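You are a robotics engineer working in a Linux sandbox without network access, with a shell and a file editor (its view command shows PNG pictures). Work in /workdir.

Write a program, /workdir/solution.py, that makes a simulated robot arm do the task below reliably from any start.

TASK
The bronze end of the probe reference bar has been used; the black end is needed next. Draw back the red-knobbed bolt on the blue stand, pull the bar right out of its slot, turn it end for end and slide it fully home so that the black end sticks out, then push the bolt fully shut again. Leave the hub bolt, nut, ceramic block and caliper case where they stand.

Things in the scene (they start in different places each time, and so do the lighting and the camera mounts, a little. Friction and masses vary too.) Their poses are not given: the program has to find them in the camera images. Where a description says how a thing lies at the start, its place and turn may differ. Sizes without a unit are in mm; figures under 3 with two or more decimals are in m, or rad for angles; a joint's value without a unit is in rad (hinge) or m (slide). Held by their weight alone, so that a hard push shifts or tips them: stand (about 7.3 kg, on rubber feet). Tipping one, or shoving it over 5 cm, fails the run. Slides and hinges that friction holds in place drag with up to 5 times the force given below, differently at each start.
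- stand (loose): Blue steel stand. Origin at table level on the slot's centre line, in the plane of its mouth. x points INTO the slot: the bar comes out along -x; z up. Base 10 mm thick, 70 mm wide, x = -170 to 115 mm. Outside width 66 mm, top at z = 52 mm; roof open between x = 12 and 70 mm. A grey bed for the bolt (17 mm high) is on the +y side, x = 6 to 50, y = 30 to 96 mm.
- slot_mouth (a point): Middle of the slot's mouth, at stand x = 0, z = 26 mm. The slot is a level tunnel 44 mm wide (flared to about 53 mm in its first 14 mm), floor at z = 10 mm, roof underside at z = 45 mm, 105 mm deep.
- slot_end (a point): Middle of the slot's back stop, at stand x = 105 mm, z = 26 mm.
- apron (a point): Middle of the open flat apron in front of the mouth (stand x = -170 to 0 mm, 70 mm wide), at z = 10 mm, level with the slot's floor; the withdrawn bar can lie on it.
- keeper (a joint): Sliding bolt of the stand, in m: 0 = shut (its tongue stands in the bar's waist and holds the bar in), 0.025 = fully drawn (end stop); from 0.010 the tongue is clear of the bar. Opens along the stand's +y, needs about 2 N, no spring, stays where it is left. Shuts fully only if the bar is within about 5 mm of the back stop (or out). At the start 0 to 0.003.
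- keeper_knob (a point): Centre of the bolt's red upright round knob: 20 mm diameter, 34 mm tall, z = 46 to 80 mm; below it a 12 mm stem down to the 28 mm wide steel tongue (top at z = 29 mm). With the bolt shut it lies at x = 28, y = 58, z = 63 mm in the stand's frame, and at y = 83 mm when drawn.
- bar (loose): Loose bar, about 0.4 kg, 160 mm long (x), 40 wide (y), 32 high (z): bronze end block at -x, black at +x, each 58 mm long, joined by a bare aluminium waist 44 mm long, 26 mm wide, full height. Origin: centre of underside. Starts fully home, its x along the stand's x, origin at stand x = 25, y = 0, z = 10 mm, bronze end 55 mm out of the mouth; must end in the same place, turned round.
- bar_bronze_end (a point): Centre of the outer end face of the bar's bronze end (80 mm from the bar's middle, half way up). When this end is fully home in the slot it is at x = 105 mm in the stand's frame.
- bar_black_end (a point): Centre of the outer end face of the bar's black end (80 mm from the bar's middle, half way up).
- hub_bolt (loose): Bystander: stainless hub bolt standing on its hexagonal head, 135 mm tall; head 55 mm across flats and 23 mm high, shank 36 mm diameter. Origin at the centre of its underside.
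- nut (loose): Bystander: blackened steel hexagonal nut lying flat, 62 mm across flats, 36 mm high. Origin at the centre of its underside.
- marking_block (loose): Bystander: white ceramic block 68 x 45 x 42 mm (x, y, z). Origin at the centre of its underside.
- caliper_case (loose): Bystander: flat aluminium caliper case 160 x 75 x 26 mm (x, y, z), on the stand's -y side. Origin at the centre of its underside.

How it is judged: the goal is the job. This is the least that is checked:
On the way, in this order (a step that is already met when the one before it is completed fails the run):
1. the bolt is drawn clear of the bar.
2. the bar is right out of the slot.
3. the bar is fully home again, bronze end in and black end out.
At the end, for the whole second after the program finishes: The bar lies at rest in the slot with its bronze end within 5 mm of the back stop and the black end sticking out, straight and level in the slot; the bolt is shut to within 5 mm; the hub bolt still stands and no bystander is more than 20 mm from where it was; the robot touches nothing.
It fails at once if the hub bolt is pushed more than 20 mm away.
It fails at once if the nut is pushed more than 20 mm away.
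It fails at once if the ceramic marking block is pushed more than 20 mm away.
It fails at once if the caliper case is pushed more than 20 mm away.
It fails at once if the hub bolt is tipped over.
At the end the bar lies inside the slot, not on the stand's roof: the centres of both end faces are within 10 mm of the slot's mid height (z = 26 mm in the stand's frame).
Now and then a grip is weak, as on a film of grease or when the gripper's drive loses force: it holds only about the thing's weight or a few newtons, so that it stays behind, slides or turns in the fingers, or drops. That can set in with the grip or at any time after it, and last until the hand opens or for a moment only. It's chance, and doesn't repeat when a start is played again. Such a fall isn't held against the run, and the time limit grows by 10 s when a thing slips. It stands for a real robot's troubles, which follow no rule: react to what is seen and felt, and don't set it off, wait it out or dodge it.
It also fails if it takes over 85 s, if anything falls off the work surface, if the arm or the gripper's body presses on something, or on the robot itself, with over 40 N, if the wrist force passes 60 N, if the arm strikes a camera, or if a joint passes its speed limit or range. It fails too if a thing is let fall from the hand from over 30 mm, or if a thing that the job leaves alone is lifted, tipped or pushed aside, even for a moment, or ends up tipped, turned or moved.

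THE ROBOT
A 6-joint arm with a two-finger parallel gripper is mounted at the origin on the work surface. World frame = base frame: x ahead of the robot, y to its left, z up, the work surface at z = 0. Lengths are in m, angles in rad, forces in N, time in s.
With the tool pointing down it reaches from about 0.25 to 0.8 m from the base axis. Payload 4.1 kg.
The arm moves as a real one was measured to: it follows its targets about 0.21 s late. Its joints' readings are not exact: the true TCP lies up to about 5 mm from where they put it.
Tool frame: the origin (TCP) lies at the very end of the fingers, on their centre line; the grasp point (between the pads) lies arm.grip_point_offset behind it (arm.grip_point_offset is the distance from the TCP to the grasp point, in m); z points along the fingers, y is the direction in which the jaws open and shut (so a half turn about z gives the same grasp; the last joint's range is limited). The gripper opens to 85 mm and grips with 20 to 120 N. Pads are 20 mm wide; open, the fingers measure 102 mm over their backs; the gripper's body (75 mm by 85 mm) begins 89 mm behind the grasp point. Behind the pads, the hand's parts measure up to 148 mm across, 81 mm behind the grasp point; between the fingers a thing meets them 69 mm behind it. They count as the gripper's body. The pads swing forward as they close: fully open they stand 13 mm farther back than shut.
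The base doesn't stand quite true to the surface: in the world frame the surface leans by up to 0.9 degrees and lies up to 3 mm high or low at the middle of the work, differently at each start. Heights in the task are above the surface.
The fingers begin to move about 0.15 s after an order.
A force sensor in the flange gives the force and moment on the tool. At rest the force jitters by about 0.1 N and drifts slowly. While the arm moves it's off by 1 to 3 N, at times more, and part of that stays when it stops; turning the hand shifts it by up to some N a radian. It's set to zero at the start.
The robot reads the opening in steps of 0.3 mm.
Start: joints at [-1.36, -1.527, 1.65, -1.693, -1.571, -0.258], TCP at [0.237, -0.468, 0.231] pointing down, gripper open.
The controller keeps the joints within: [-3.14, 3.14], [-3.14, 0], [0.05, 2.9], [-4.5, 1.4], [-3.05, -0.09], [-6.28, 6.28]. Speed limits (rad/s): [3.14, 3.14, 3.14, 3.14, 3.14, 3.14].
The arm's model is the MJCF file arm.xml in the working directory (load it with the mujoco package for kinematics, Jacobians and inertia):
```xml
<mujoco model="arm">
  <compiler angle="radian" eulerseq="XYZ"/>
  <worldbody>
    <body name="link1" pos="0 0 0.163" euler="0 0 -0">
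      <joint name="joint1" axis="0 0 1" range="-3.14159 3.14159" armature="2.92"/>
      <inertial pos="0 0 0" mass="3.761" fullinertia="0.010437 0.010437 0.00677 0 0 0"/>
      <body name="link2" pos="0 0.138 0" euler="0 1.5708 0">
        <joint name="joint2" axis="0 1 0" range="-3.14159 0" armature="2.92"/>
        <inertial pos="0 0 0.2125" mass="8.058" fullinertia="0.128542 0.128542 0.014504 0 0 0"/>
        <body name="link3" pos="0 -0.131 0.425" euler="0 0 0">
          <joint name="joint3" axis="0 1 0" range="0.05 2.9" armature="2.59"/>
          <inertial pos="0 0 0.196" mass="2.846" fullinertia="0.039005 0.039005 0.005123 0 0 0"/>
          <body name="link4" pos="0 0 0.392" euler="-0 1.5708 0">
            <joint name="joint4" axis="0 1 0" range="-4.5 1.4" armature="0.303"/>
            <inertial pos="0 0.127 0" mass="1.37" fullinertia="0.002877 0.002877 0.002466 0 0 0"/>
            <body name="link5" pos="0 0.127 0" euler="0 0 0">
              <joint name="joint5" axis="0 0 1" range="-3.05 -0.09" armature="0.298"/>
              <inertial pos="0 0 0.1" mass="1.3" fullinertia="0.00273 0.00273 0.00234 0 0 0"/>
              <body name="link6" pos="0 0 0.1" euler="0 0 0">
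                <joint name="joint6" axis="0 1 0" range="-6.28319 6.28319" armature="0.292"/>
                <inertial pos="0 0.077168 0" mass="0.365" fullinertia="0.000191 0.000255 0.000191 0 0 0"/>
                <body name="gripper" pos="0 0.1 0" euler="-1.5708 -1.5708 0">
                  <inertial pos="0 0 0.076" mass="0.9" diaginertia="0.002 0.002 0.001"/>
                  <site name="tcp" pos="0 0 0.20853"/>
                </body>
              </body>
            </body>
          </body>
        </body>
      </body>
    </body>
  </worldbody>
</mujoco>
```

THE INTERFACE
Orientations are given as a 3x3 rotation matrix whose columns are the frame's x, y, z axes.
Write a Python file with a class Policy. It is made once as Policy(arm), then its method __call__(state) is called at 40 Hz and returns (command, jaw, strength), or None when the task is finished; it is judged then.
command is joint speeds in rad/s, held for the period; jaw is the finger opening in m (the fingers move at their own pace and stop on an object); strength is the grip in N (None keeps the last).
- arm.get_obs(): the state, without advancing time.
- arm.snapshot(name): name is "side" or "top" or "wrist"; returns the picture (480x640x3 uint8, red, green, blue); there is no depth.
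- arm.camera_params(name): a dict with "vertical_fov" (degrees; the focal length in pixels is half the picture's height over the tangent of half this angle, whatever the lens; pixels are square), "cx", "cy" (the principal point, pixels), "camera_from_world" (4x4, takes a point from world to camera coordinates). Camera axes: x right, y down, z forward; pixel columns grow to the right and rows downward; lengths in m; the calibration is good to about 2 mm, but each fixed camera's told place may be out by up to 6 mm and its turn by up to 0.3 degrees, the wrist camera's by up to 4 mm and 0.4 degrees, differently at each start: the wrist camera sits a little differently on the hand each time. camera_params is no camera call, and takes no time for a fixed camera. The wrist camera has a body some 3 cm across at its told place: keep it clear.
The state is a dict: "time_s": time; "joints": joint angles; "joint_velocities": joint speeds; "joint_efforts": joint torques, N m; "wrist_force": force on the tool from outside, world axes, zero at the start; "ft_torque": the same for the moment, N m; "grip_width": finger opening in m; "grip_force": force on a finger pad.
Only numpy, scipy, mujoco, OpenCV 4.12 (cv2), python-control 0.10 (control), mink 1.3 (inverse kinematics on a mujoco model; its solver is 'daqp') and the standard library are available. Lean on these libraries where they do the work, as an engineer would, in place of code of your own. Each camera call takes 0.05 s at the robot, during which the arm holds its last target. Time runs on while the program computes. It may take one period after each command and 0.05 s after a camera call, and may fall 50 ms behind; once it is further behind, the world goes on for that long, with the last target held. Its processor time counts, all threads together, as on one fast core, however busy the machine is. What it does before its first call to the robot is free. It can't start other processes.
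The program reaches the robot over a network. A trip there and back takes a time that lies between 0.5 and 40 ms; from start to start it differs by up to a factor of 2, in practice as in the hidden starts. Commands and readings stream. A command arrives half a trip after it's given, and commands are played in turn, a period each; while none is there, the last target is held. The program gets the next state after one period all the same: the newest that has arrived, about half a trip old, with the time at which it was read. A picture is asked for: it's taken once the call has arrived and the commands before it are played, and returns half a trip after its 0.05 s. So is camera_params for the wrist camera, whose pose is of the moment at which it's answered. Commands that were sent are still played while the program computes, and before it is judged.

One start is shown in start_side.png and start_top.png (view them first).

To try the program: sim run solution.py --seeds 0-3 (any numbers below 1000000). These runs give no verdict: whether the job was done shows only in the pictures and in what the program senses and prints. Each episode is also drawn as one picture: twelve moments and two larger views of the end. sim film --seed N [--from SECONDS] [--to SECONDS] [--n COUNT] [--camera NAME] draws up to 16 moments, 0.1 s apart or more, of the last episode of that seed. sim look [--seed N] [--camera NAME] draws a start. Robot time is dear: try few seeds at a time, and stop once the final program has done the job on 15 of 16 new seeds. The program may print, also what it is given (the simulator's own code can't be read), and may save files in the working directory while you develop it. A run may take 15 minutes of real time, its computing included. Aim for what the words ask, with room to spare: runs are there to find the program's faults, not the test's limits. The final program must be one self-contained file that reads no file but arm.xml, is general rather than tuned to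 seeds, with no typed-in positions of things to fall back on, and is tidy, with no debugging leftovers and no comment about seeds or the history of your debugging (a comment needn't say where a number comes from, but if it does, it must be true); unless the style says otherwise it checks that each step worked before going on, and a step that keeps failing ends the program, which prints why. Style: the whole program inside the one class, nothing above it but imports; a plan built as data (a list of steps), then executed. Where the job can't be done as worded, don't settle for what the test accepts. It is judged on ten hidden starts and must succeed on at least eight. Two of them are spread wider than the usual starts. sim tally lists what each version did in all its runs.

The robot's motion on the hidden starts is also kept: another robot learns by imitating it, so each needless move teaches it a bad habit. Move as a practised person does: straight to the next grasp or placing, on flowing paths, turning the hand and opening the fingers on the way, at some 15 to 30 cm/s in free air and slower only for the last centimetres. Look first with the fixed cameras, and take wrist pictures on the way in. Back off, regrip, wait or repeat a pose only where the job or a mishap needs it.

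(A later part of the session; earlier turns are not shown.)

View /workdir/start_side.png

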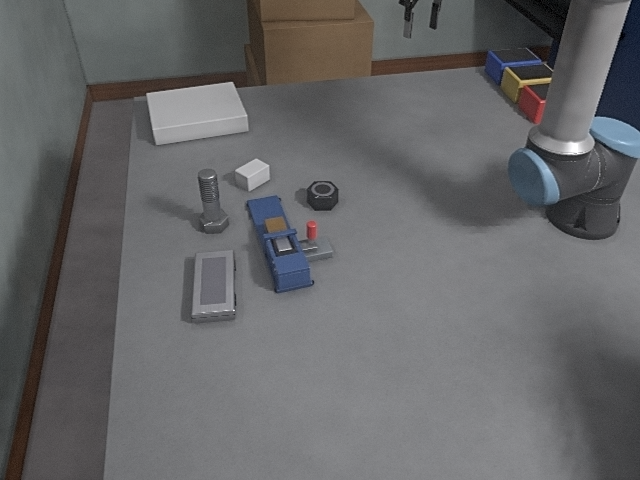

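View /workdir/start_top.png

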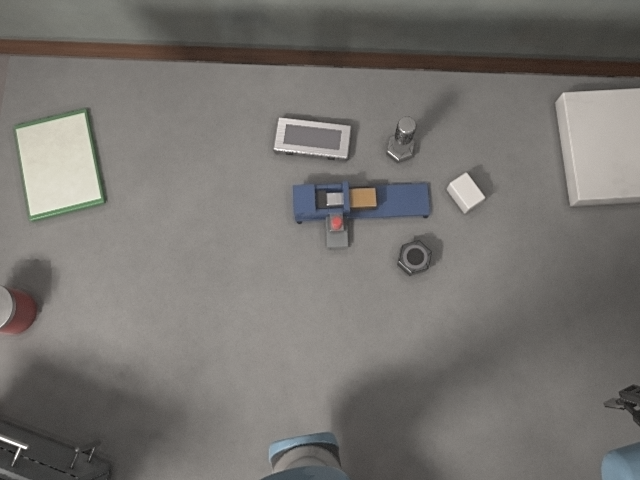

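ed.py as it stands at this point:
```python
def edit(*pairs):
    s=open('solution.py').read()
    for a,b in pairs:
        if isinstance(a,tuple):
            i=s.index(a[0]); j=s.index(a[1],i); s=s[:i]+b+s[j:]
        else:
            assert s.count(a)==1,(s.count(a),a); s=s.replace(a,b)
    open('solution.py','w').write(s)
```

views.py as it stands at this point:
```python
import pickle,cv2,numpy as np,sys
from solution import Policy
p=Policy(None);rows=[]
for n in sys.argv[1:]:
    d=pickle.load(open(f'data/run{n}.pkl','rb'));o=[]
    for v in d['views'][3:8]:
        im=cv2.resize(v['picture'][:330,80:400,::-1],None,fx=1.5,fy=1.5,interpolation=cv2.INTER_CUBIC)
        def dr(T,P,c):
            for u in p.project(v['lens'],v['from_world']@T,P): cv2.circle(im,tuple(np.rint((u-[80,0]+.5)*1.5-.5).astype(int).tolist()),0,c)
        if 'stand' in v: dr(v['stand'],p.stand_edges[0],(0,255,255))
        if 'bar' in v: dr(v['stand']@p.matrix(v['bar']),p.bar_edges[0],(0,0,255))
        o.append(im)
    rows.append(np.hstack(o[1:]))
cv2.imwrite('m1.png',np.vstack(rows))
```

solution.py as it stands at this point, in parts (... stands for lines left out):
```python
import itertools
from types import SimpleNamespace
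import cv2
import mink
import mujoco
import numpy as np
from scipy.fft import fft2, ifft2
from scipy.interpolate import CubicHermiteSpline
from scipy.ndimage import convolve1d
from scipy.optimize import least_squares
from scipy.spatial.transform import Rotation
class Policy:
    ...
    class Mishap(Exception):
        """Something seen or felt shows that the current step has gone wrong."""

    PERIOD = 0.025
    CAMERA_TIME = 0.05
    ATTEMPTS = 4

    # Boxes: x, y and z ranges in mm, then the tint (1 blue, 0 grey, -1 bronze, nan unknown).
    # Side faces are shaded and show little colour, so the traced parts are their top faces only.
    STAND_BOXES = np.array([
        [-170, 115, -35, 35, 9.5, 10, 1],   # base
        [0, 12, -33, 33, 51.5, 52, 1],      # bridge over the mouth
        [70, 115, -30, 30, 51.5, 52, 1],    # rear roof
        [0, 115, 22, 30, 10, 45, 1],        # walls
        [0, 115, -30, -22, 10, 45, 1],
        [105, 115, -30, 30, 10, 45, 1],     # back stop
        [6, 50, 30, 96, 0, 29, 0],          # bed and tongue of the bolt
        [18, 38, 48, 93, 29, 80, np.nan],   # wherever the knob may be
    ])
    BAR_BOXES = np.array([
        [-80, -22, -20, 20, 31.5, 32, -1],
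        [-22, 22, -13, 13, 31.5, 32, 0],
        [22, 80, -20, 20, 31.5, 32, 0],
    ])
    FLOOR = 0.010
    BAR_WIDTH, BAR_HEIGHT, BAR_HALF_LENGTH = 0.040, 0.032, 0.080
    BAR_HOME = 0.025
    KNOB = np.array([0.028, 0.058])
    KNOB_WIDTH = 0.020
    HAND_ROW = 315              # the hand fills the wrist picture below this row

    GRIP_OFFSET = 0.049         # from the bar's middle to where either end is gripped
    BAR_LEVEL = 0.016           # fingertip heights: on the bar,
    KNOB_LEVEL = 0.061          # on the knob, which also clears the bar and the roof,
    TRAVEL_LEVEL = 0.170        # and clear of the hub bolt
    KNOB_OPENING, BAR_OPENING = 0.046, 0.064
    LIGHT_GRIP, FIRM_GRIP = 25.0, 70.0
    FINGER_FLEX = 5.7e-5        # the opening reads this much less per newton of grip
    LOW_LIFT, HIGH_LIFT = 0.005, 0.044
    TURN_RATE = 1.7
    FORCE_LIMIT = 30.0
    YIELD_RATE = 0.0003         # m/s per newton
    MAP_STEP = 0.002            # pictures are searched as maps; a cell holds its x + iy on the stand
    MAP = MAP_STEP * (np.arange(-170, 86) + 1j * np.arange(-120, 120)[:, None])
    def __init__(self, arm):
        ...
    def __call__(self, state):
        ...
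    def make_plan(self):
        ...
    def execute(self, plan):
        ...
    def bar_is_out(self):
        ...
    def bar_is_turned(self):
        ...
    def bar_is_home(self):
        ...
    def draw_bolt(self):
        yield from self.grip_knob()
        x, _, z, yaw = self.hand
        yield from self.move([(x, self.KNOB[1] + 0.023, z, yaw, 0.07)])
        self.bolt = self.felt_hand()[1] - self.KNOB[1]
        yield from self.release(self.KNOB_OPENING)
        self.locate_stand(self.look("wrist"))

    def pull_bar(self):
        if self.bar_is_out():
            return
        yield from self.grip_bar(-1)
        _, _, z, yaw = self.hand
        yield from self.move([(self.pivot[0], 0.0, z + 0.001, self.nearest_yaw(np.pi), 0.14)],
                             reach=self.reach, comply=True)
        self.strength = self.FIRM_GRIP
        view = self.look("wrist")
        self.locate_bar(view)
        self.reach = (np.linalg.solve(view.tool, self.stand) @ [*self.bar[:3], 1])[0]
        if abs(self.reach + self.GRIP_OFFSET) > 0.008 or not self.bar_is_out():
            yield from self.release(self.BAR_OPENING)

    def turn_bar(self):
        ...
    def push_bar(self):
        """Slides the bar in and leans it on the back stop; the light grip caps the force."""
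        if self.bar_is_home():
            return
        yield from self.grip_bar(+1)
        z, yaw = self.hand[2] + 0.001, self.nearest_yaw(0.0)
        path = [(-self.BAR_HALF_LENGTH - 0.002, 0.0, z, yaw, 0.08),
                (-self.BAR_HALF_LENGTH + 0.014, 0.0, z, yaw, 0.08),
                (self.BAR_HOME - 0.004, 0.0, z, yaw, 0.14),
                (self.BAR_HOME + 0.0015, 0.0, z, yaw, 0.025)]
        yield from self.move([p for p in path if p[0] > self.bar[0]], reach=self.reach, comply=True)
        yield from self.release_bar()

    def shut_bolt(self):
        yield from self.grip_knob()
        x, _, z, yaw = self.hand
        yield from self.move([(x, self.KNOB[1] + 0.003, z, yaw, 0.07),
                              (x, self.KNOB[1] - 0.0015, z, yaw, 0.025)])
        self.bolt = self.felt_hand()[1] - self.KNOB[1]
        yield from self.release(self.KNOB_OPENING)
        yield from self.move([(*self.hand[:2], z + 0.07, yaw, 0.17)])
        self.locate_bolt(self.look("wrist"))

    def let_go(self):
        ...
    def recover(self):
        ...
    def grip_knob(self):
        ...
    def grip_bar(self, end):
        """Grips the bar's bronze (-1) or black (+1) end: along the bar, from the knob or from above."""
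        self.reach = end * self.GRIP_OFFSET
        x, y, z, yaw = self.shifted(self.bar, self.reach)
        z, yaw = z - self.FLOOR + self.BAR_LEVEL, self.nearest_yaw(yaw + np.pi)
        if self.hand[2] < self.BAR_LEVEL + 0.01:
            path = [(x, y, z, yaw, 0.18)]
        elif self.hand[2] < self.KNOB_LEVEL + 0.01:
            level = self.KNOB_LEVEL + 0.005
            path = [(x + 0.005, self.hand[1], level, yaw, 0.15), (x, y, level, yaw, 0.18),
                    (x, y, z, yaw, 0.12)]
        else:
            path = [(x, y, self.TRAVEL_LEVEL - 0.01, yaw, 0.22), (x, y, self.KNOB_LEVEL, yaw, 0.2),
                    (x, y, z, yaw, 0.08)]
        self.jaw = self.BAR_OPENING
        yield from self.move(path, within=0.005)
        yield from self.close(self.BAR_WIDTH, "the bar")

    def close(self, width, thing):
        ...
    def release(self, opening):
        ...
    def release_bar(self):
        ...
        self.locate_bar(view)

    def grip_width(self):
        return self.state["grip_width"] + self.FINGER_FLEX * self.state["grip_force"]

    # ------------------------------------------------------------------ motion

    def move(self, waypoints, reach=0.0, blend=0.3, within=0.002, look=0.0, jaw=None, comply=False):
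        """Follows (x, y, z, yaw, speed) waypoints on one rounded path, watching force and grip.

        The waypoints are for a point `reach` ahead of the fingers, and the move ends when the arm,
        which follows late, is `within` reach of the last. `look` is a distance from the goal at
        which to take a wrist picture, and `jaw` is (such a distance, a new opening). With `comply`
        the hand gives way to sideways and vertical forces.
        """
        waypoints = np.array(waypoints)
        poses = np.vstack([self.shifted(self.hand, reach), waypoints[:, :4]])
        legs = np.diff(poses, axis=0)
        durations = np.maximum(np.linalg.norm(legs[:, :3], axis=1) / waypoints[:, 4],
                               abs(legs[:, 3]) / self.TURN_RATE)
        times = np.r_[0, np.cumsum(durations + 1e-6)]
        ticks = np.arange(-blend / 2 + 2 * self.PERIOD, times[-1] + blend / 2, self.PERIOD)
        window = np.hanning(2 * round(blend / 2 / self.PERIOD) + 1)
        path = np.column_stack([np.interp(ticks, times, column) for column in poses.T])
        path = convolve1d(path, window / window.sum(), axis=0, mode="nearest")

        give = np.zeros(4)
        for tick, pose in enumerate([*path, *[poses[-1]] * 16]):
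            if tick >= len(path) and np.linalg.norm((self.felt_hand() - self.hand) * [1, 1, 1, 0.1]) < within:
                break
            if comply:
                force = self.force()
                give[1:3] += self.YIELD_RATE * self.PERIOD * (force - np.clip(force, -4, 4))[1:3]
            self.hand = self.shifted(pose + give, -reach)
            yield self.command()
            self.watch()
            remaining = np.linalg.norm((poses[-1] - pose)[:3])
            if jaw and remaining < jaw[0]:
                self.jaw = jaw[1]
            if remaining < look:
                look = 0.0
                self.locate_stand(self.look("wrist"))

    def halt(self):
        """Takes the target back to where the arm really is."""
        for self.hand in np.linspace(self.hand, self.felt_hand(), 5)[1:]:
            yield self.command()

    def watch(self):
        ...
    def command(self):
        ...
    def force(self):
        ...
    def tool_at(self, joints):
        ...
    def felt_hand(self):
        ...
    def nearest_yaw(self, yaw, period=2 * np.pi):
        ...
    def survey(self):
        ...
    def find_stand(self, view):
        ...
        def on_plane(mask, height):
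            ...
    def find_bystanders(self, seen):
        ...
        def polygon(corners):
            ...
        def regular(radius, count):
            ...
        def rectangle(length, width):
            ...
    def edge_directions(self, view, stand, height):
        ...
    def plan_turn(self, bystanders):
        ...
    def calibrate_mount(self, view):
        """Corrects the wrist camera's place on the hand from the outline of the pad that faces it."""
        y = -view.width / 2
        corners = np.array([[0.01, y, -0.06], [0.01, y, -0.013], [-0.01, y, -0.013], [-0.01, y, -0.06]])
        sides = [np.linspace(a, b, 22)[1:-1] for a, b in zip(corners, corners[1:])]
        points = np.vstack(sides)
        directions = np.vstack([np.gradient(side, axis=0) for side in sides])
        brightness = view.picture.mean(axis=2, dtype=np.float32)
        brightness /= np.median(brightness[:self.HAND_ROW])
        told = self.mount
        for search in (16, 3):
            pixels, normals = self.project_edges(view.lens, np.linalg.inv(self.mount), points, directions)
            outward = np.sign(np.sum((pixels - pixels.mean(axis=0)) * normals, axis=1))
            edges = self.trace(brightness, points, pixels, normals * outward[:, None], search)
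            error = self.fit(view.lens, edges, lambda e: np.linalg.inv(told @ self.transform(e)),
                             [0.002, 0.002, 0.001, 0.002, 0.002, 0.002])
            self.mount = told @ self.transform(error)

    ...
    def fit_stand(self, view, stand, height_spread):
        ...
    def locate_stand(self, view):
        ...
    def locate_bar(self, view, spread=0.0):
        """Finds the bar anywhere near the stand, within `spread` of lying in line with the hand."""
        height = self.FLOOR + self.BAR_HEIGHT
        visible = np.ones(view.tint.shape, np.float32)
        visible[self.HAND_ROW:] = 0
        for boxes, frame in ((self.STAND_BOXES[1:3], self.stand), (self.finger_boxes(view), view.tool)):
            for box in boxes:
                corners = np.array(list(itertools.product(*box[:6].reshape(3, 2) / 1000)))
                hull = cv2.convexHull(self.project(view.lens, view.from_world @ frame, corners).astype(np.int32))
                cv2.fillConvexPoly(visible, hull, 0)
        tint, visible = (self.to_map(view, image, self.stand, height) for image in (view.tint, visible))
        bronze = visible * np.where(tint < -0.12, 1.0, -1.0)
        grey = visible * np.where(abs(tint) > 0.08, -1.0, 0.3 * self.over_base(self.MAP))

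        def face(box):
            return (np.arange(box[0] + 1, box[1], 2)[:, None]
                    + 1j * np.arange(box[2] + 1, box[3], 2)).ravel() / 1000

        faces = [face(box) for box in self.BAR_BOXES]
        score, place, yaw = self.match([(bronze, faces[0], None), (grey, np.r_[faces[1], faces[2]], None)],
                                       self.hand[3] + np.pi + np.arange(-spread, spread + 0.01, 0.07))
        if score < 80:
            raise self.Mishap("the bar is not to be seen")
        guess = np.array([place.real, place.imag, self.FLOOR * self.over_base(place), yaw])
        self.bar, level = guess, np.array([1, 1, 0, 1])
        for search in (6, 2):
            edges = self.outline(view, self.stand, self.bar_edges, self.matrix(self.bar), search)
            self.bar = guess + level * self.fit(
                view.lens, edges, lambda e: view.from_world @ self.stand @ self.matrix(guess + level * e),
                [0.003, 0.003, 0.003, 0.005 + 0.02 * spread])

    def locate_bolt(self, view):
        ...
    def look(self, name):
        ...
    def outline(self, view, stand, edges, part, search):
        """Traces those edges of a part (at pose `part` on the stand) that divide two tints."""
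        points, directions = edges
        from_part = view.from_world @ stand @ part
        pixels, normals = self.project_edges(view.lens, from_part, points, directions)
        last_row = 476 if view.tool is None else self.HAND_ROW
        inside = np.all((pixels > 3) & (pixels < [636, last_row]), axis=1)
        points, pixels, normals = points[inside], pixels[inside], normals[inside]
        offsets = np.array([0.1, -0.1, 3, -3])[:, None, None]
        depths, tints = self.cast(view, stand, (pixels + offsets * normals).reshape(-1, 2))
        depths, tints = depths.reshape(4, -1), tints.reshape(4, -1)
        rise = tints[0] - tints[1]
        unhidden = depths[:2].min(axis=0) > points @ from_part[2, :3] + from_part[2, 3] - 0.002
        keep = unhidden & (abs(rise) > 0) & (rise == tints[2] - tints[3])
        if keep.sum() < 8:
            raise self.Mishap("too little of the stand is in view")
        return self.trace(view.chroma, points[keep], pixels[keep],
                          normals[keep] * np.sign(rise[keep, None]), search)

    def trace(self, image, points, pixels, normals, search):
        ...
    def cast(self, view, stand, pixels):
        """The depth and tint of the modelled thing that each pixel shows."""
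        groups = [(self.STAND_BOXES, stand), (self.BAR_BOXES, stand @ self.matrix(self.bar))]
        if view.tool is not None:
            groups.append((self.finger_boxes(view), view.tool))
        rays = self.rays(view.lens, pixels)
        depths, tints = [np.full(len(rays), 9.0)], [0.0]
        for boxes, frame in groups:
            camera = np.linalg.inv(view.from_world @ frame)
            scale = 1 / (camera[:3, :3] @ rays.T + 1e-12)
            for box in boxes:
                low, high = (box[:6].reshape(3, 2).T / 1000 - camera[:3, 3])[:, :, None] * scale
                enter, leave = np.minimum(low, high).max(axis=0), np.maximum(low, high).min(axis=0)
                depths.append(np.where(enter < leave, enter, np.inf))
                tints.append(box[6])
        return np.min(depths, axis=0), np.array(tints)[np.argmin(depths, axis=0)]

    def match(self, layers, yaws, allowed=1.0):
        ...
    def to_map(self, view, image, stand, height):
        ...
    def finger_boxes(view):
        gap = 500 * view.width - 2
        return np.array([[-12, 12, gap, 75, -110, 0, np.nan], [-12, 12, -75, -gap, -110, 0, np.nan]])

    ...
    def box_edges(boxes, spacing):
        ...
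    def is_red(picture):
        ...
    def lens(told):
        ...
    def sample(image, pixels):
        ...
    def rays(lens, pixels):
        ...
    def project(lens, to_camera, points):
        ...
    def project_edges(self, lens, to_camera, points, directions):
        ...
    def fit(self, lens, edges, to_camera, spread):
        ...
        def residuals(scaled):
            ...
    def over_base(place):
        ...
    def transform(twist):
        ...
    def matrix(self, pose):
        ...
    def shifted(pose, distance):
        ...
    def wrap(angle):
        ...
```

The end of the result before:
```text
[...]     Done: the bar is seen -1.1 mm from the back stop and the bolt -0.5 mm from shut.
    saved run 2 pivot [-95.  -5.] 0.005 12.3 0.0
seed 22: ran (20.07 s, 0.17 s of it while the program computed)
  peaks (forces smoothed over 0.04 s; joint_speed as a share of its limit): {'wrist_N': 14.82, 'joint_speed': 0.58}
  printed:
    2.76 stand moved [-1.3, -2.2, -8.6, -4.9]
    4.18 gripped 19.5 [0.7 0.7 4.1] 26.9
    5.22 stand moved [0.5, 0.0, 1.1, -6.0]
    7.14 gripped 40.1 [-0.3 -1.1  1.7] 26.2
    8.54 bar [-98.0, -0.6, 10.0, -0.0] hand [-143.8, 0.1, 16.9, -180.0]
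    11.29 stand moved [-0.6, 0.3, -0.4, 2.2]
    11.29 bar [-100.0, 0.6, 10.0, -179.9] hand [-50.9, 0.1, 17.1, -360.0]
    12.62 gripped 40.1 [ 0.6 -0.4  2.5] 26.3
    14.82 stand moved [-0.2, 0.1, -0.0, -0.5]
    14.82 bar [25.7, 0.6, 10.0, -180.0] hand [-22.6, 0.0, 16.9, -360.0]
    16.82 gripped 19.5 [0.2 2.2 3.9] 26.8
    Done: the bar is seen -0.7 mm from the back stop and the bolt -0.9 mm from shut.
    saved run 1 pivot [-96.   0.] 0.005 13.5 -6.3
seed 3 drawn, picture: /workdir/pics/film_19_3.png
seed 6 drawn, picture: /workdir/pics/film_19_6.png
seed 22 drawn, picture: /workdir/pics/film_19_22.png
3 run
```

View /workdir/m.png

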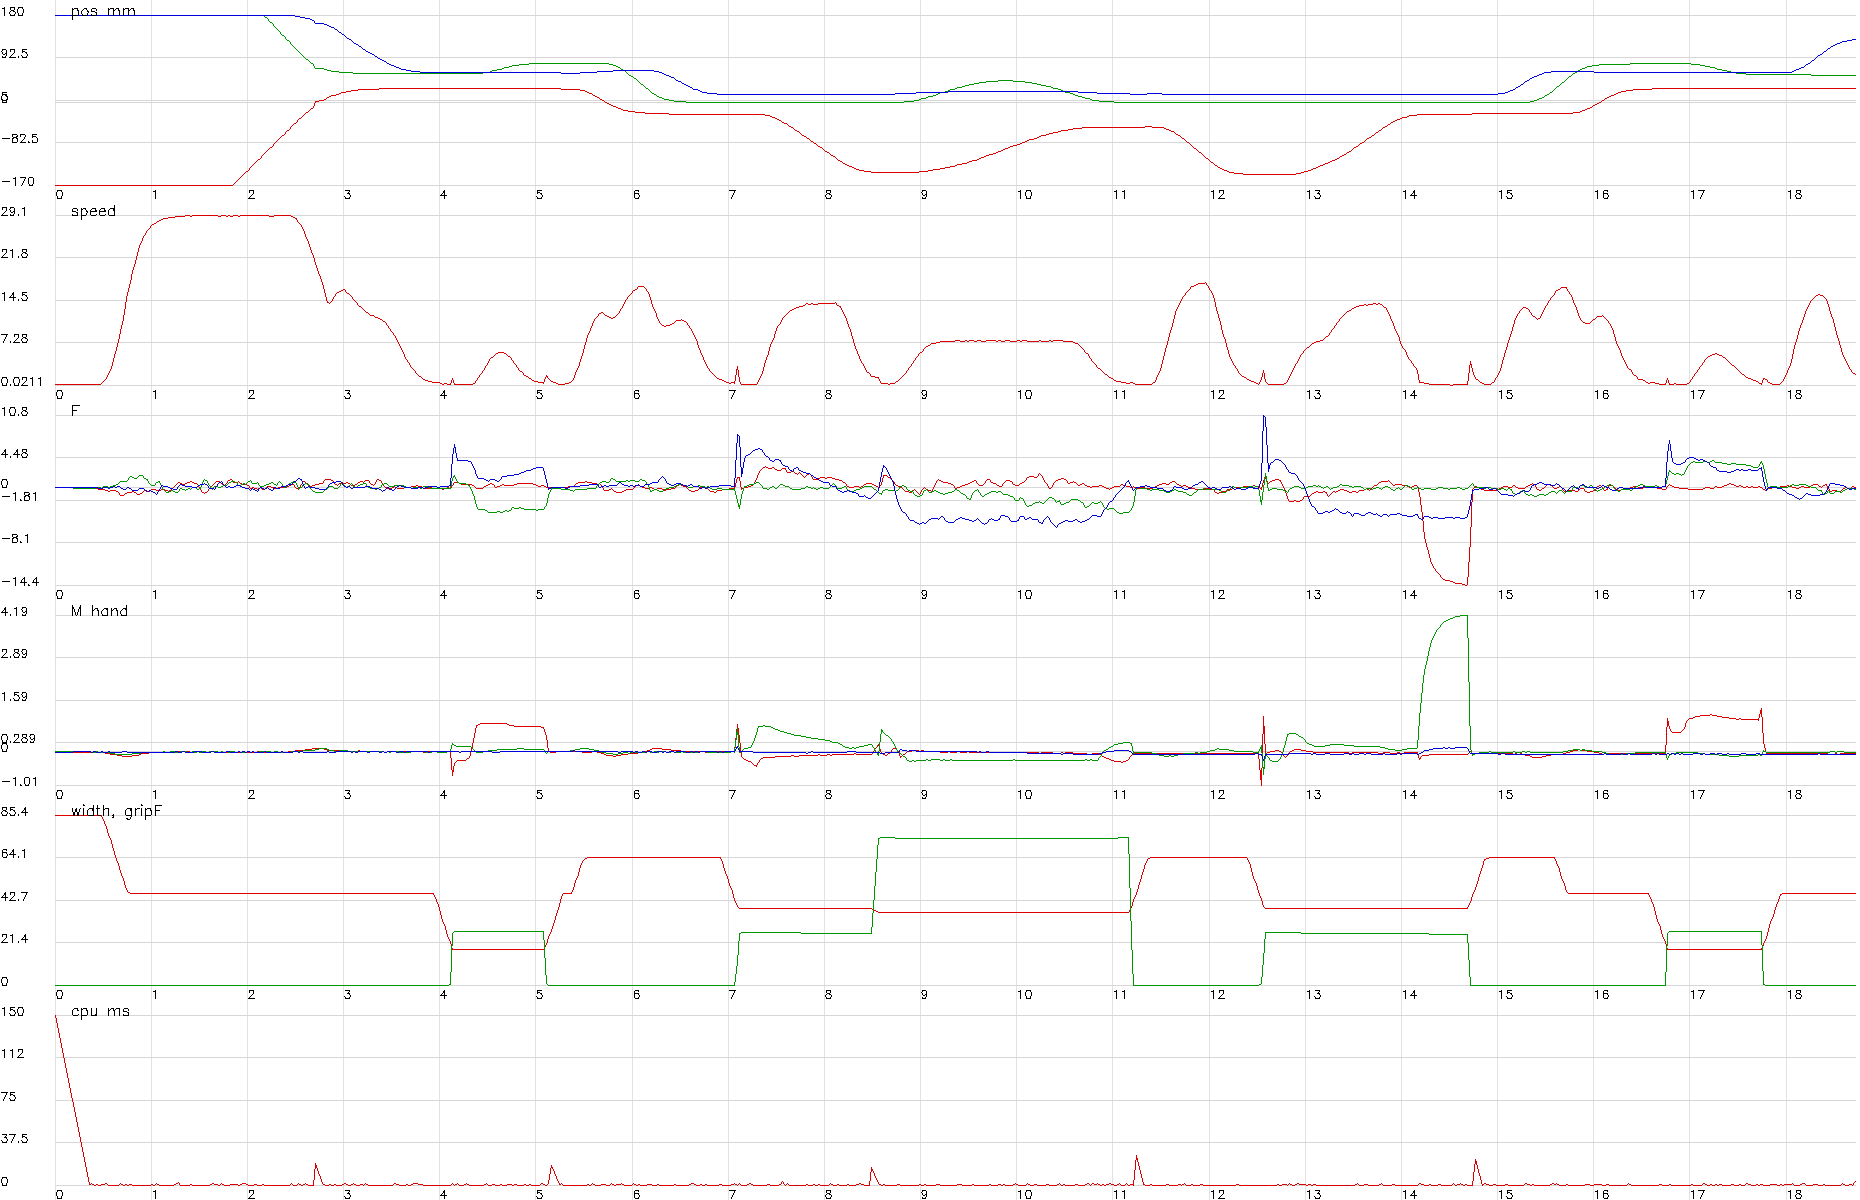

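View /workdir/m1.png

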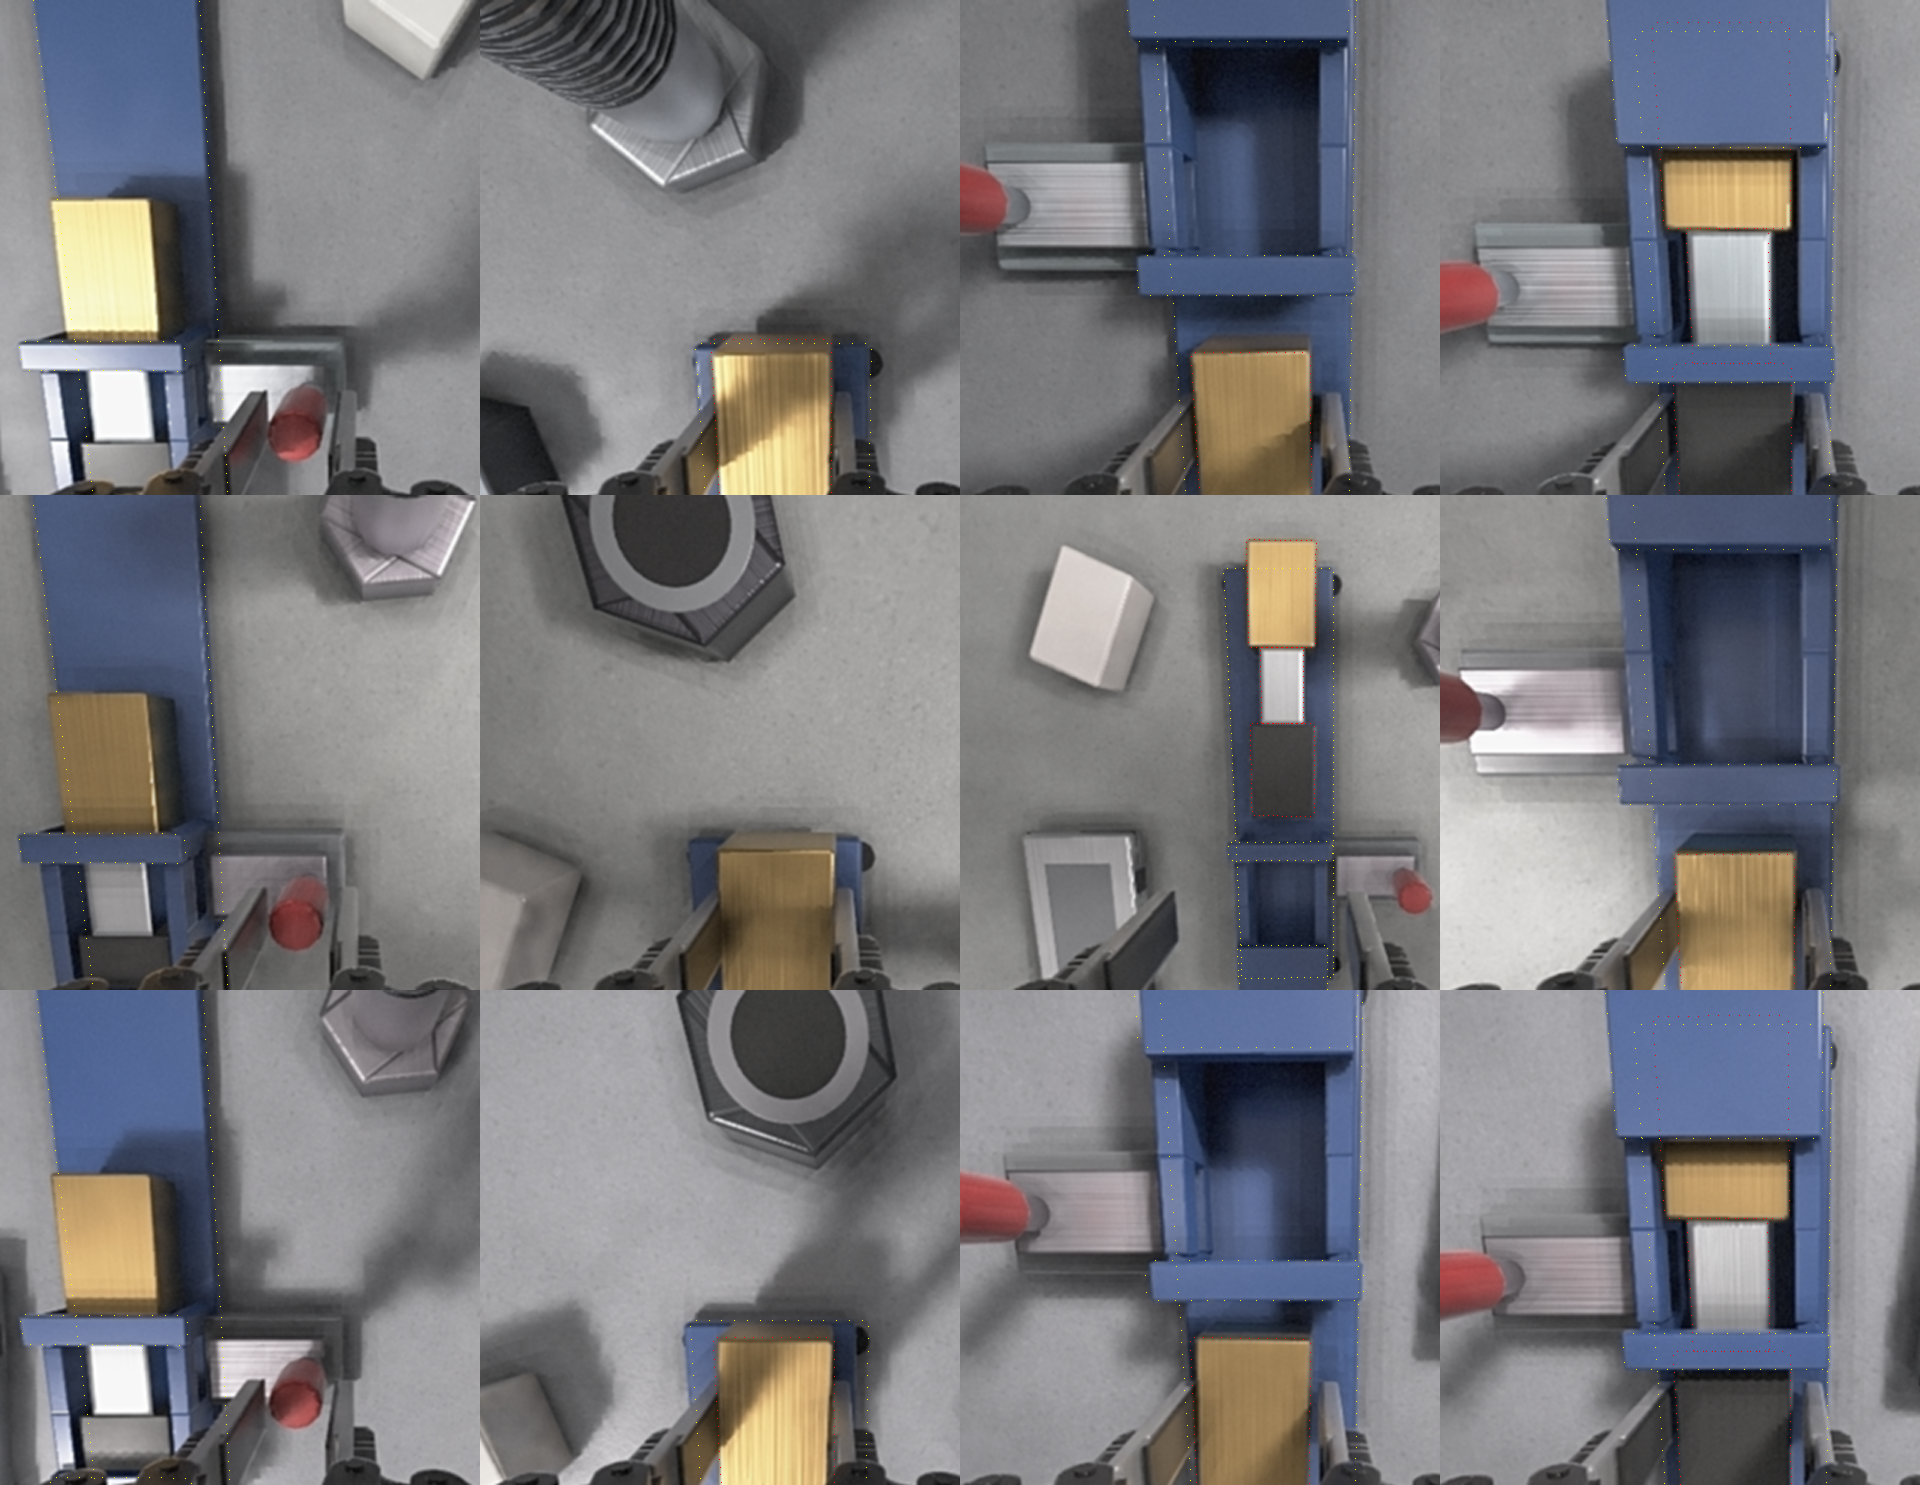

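```bash
cd /workdir; python - <<'E'
from ed import edit
edit(
("    # Side faces are shaded and show little colour, so the traced parts are their top faces only.\n","    # The stand's sides are shaded and show little colour, so its traced parts are top faces only.\n"),
("9.5, 10, 1],   #","10, 10, 1],    #"),("33, 51.5, 52, 1],      #","33, 52, 52, 1],        #"),("30, 51.5, 52, 1],    #","30, 52, 52, 1],      #"),
("[-80, -22, -20, 20, 31.5,","[-80, -22, -20, 20, 0,"),("13, 31.5,","13, 0,"),("[22, 80, -20, 20, 31.5,","[22, 80, -20, 20, 0,"),
("enter < leave","enter <= leave"),
("HAND_ROW = 315 ","HAND_ROW = 360 "),
("brightness[:self.HAND_ROW]","brightness[:240]"),
('''        gap = 500 * view.width - 2
        return np.array([[-12, 12, gap, 75, -110, 0, np.nan], [-12, 12, -75, -gap, -110, 0, np.nan]])
''','''        """Generous boxes round the fingers and their knuckles, in the tool's frame."""
        gap = 500 * view.width - 2
        return np.array([box for side in (-1, 1) for box in (
            [-12, 12, *sorted([side * gap, side * 75]), -110, 0, np.nan],
            [-40, 14, *sorted([side * gap * 0.6, side * 90]), -110, -80, np.nan])])
'''),
('''        for search in (6, 2):
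            edges = self.outline(view, self.stand, self.bar_edges, self.matrix(self.bar), search)
''','''        for search in (10, 2):
            try:
                edges = self.outline(view, self.stand, self.bar_edges, self.matrix(self.bar), search)
            except self.Mishap:
                return      # with the outline hidden by the hand, the matched pose stands
'''),
('raise self.Mishap("too little of the stand is in view")','raise self.Mishap("too little of an outline is in view")'),
(("    def move(self","        waypoints = np.array(waypoints)"),'''    def move(self, waypoints, reach=0.0, blend=0.3, within=0.002, look=0.0, jaw=None, comply=False,
             feel=False):
        """Follows (x, y, z, yaw, speed) waypoints on one rounded path, watching force and grip.

        The waypoints are for a point `reach` ahead of the fingers, and the move ends when the arm,
        which follows late, is `within` reach of the last. `look` is a distance from the goal at
        which to take a wrist picture, and `jaw` is (such a distance, a new opening). With `comply`
        the hand gives way to sideways and vertical forces. With `feel` the last leg ends early
        when the force against it rises.
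        """
'''),
("        give = np.zeros(4)\n","        give, drag = np.zeros(4), None\n"),
('''            if jaw and remaining < jaw[0]:
''','''            if feel and remaining < lengths[-1]:
                against = -self.force() @ legs[-1, :3] / lengths[-1]
                drag = against if drag is None else drag
                if against > drag + 5:
                    yield from self.halt()
                    break
            if jaw and remaining < jaw[0]:
'''),
('''        durations = np.maximum(np.linalg.norm(legs[:, :3], axis=1) / waypoints[:, 4],
                               abs(legs[:, 3]) / self.TURN_RATE)
''','''        lengths = np.linalg.norm(legs[:, :3], axis=1)
        durations = np.maximum(lengths / waypoints[:, 4], abs(legs[:, 3]) / self.TURN_RATE)
'''),
("self.felt_hand(), 5)[1:]","self.felt_hand(), 4)[1:]"),
('''                (self.BAR_HOME - 0.004, 0.0, z, yaw, 0.14),
                (self.BAR_HOME + 0.0015, 0.0, z, yaw, 0.025)]
        yield from self.move([p for p in path if p[0] > self.bar[0]], reach=self.reach, comply=True)
''','''                (self.BAR_HOME - 0.004, 0.0, z, yaw, 0.14),
                (self.BAR_HOME + 0.003, 0.0, z, yaw, 0.018)]
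        yield from self.move([p for p in path if p[0] > self.bar[0]], reach=self.reach, within=0.0005,
                             comply=True, feel=True)
'''),
('"""Slides the bar in and leans it on the back stop; the light grip caps the force."""','"""Slides the bar in by its black end until the back stop is felt."""'),
('''        yield from self.move([(x, self.KNOB[1] + 0.003, z, yaw, 0.07),
                              (x, self.KNOB[1] - 0.0015, z, yaw, 0.025)])
''','''        yield from self.move([(x, self.KNOB[1] + 0.003, z, yaw, 0.07),
                              (x, self.KNOB[1] - 0.004, z, yaw, 0.018)], within=0.0005, feel=True)
'''),
("if abs(self.reach + self.GRIP_OFFSET) > 0.008","if abs(self.reach + self.GRIP_OFFSET) > 0.006"),
)
E
cat > replay.py <<'E'
import pickle,cv2,numpy as np,sys
from types import SimpleNamespace as NS
from solution import Policy
np.set_printoptions(precision=1,suppress=True)
p=Policy(None);inv=np.linalg.inv
for n in sys.argv[1:]:
    d=pickle.load(open(f'data/run{n}.pkl','rb'));S=d['stand'];print('run',n);prev=None
    for v in d['views'][3:10]:
        v=NS(**v);t=np.median(v.picture[60:300:6,40:600:6].reshape(-1,3),axis=0).astype(np.float32);r,b=v.picture[...,0]/t[0],v.picture[...,2]/t[2];v.chroma=(b-r)/2;v.tint=(b-r)/(b+r+.2)
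        l=[l for l in d['log'] if l['st']['time_s']<v.t][-1];p.hand=l['hand'];p.bar=getattr(v,'bar',l['bar']);p.stand=S if prev is None else prev;o=f'{v.t:5.1f}'
        if v.width>.04 or p.hand[2]>.05:
            p.locate_stand(v);prev=p.stand;D=inv(S)@p.stand;o+=f' stand {np.r_[D[:3,3],D[1,0]]*1e3}'
        if p.hand[2]<.03 or hasattr(v,'bar'):
            p.locate_bar(v);o+=f' bar {p.bar*[1e3,1e3,1e3,57.3]} in hand {(inv(v.tool)@p.stand@[*p.bar[:3],1])[:3]*1e3}'
        print(o)
E
python replay.py 1 2 3
```

```text
run 1
  2.8 stand [ 0.5 -0.3  0.3  2.6]
  5.2 stand [ 1.   0.5  0.  10.3]
  8.5 bar [-93.5   0.2  10.   -0.1] in hand [-49.9  -0.1   7.3]
 11.3 stand [ 0.2 -0.1  0.1  0.2] bar [ -99.9    0.3   10.  -179.8] in hand [-49.6  -0.4   7.6]
 14.8 stand [ 0.2 -0.1  0.5  0.6] bar [  25.3    1.3   10.  -179.7] in hand [48.3 -1.3  6.4]
 18.8 stand [-0.4 -0.5  2.5  3.6]
run 2
  2.6 stand [-0.5  1.9  1.7 -1.7]
  5.1 stand [-1.5  3.6  3.2 -2.6]
  8.4 bar [-92.9   1.   10.   -1. ] in hand [-49.8   0.9   7.2]
 10.6 stand [ 0.2  1.6  1.1 -2.2] bar [-95.3   2.7  10.   -1.2] in hand [ 96.6   0.9 162. ]
 16.0 stand [ 0.2  0.   0.2 -1.8] bar [-97.5   0.5  10.  179.4] in hand [-50.9   0.8   5.5]
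 19.2 stand [ 0.4  0.   0.9 -1.5] bar [ 25.5  -0.5  10.  180.6] in hand [48.5  0.4  6.1]
 23.2 stand [-0.6 -0.4  2.2  0.9]
run 3
  2.6 stand [ 2.9 -0.7  0.3 -0.2]
  5.0 stand [0.9 1.1 0.6 1.3]
  8.3 bar [-88.9   2.3  10.   -1.7] in hand [-50.8  -1.3  13.3]
 11.1 stand [1.3 0.2 1.7 3.5] bar [-94.3   5.9  10.  179.7] in hand [-49.8  -1.4  12.6]
 14.2 stand [1.4 0.2 2.1 4.4] bar [ 25.2   0.9  10.  180.4] in hand [47.7 -0.7 11.3]
 19.1 stand [ 0.2 -0.2  0.2  3.2] bar [ 25.7  -0.1  10.  179.7] in hand [138.1   1.5 161.7]
 20.1 stand [ 0.1  0.1  0.3 -0.2]
```

```bash
cd /workdir; python - <<'E'
from ed import edit
edit(
('''        yield from self.release(self.KNOB_OPENING)
        self.locate_stand(self.look("wrist"))
''','''        yield from self.release(self.KNOB_OPENING)
'''),
('''        if self.hand[2] < self.BAR_LEVEL + 0.01:
            path = [(x, y, z, yaw, 0.18)]
''','''        look = 0.0
        if self.hand[2] < self.BAR_LEVEL + 0.01:
            path = [(x, y, z, yaw, 0.18)]
'''),
("            level = self.KNOB_LEVEL + 0.005\n","            level, look = self.KNOB_LEVEL + 0.005, 0.028\n"),
("self.move(path, within=0.005)","self.move(path, within=0.004, look=look)"),
)
E
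cat solution.py devtail.py > dev.py; sim run dev.py --seeds 3,6,40,41 | tee out.txt; python plot.py 4
```

View /workdir/m.png

```text
seed 3: ran (19.59 s, 0.17 s of it while the program computed)
  peaks (forces smoothed over 0.04 s; joint_speed as a share of its limit): {'wrist_N': 40.87, 'joint_speed': 0.53}
  printed:
    2.56 stand moved [2.0, -0.6, -7.0, -16.2]
    3.98 gripped 19.5 [ 1.3 11.8 12.4] 26.1
    6.06 stand moved [-0.8, 1.2, 0.3, 0.5]
    6.91 gripped 40.2 [ 0.4 -0.7  2.2] 26.6
    8.28 bar [-89.2, 0.2, 10.0, -0.2] hand [-138.0, 0.2, 16.6, -180.0]
    11.04 stand moved [-0.8, -0.3, 1.1, 3.7]
    11.04 bar [-87.7, 0.5, 10.0, 179.3] hand [-41.8, -0.0, 17.0, -0.1]
    12.37 gripped 40.2 [ 0.4 -0.3  1.5] 26.6
    14.24 stand moved [-0.0, 0.1, 0.2, 0.7]
    14.24 bar [25.4, 0.1, 10.0, 179.9] hand [-23.4, 0.1, 16.9, -0.0]
    16.27 gripped 19.1 [0.2 2.  4.1] 26.5
    Done: the bar is seen -0.4 mm from the back stop and the bolt 0.4 mm from shut.
    saved run 4 pivot [-90.   0.] 0.005 7.5 0.0
seed 6: ran (19.91 s, 0.17 s of it while the program computed)
  peaks (forces smoothed over 0.04 s; joint_speed as a share of its limit): {'wrist_N': 34.47, 'joint_speed': 0.52}
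  printed:
    2.59 stand moved [-0.9, -0.6, 1.9, -14.7]
    4.02 gripped 19.1 [0.5 0.4 5.2] 26.5
    6.14 stand moved [0.0, 0.4, -0.8, 0.7]
    7.02 gripped 40.1 [0.3 0.6 8.3] 26.2
    8.43 bar [-92.8, 0.4, 10.0, -0.9] hand [-143.0, 0.2, 17.1, -180.0]
    11.18 stand moved [0.5, -2.4, -0.5, -1.0]
    11.18 bar [-95.7, 2.1, 10.0, 179.3] hand [-45.3, -0.1, 17.4, -0.1]
    12.53 gripped 40.1 [1.6 0.2 5.8] 25.6
    14.47 stand moved [0.4, -0.0, 0.6, 0.2]
    14.47 bar [25.2, 1.2, 10.0, 181.8] hand [-24.1, 0.2, 16.9, -0.0]
    16.50 gripped 19.1 [-0.8  3.   5.8] 26.6
    Done: the bar is seen -0.2 mm from the back stop and the bolt -0.5 mm from shut.
    saved run 5 pivot [-95.  -4.] 0.005 12.3 0.0
seed 40: ran (20.33 s, 0.17 s of it while the program computed)
  peaks (forces smoothed over 0.04 s; joint_speed as a share of its limit): {'wrist_N': 28.02, 'joint_speed': 0.51}
  printed:
    2.95 stand moved [10.1, -8.4, -0.4, -9.6]
    4.38 gripped 19.1 [-0.6 -0.5  3.1] 26.4
    6.50 stand moved [-3.4, -1.9, -6.4, -2.1]
    7.38 gripped 40.5 [ 0.4 -0.6  4.1] 25.8
    8.81 bar [-89.6, -1.8, 10.0, -0.1] hand [-143.9, -0.4, 17.7, -180.0]
    11.56 stand moved [-1.9, 2.8, -1.2, -2.8]
    11.56 bar [-94.3, -1.6, 10.0, 180.0] hand [-42.1, -0.1, 17.4, -0.1]
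    12.93 gripped 40.8 [-1.9 17.3 24.1] 26.1
    14.81 stand moved [-0.1, 0.1, 0.0, -0.9]
    14.81 bar [24.9, 2.0, 10.0, 179.9] hand [-25.2, 1.0, 17.8, -0.0]
    16.83 gripped 19.5 [-0.9 -0.2  1.8] 27.1
    Done: the bar is seen 0.1 mm from the back stop and the bolt -0.2 mm from shut.
    saved run 7 pivot [-96.   0.] 0.005 13.5 0.0
seed 41: ran (19.93 s, 0.17 s of it while the program computed)
  peaks (forces smoothed over 0.04 s; joint_speed as a share of its limit): {'wrist_N': 35.94, 'joint_speed': 0.59}
  printed:
    2.67 stand moved [-9.2, 1.1, -0.1, -3.7]
    4.10 gripped 19.1 [ 1.4 -3.1  5.7] 26.4
    6.22 stand moved [0.1, -1.6, -0.6, -9.9]
    7.10 gripped 40.2 [0.9 0.8 8.2] 27.1
    8.50 bar [-93.3, -0.9, 10.0, -1.0] hand [-143.9, -0.3, 18.1, -180.0]
    11.26 stand moved [0.4, -1.8, -1.3, -3.5]
    11.26 bar [-96.8, 1.8, 10.0, -180.3] hand [-46.1, 0.0, 17.9, -360.0]
    12.61 gripped 40.2 [ 1.2 -0.5  5.2] 26.4
    14.53 stand moved [-0.3, 0.3, -0.6, -1.2]
    14.53 bar [25.1, -0.1, 10.0, -180.2] hand [-24.7, 0.2, 16.8, -360.0]
    16.56 gripped 19.5 [0.8 5.3 7.7] 26.6
    Done: the bar is seen -0.1 mm from the back stop and the bolt -0.5 mm from shut.
    saved run 6 pivot [-96.   0.] 0.005 13.5 -6.3
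seed 3 drawn, picture: /workdir/pics/film_23_3.png
seed 6 drawn, picture: /workdir/pics/film_23_6.png
seed 40 drawn, picture: /workdir/pics/film_23_40.png
seed 41 drawn, picture: /workdir/pics/film_23_41.png
4 run
```

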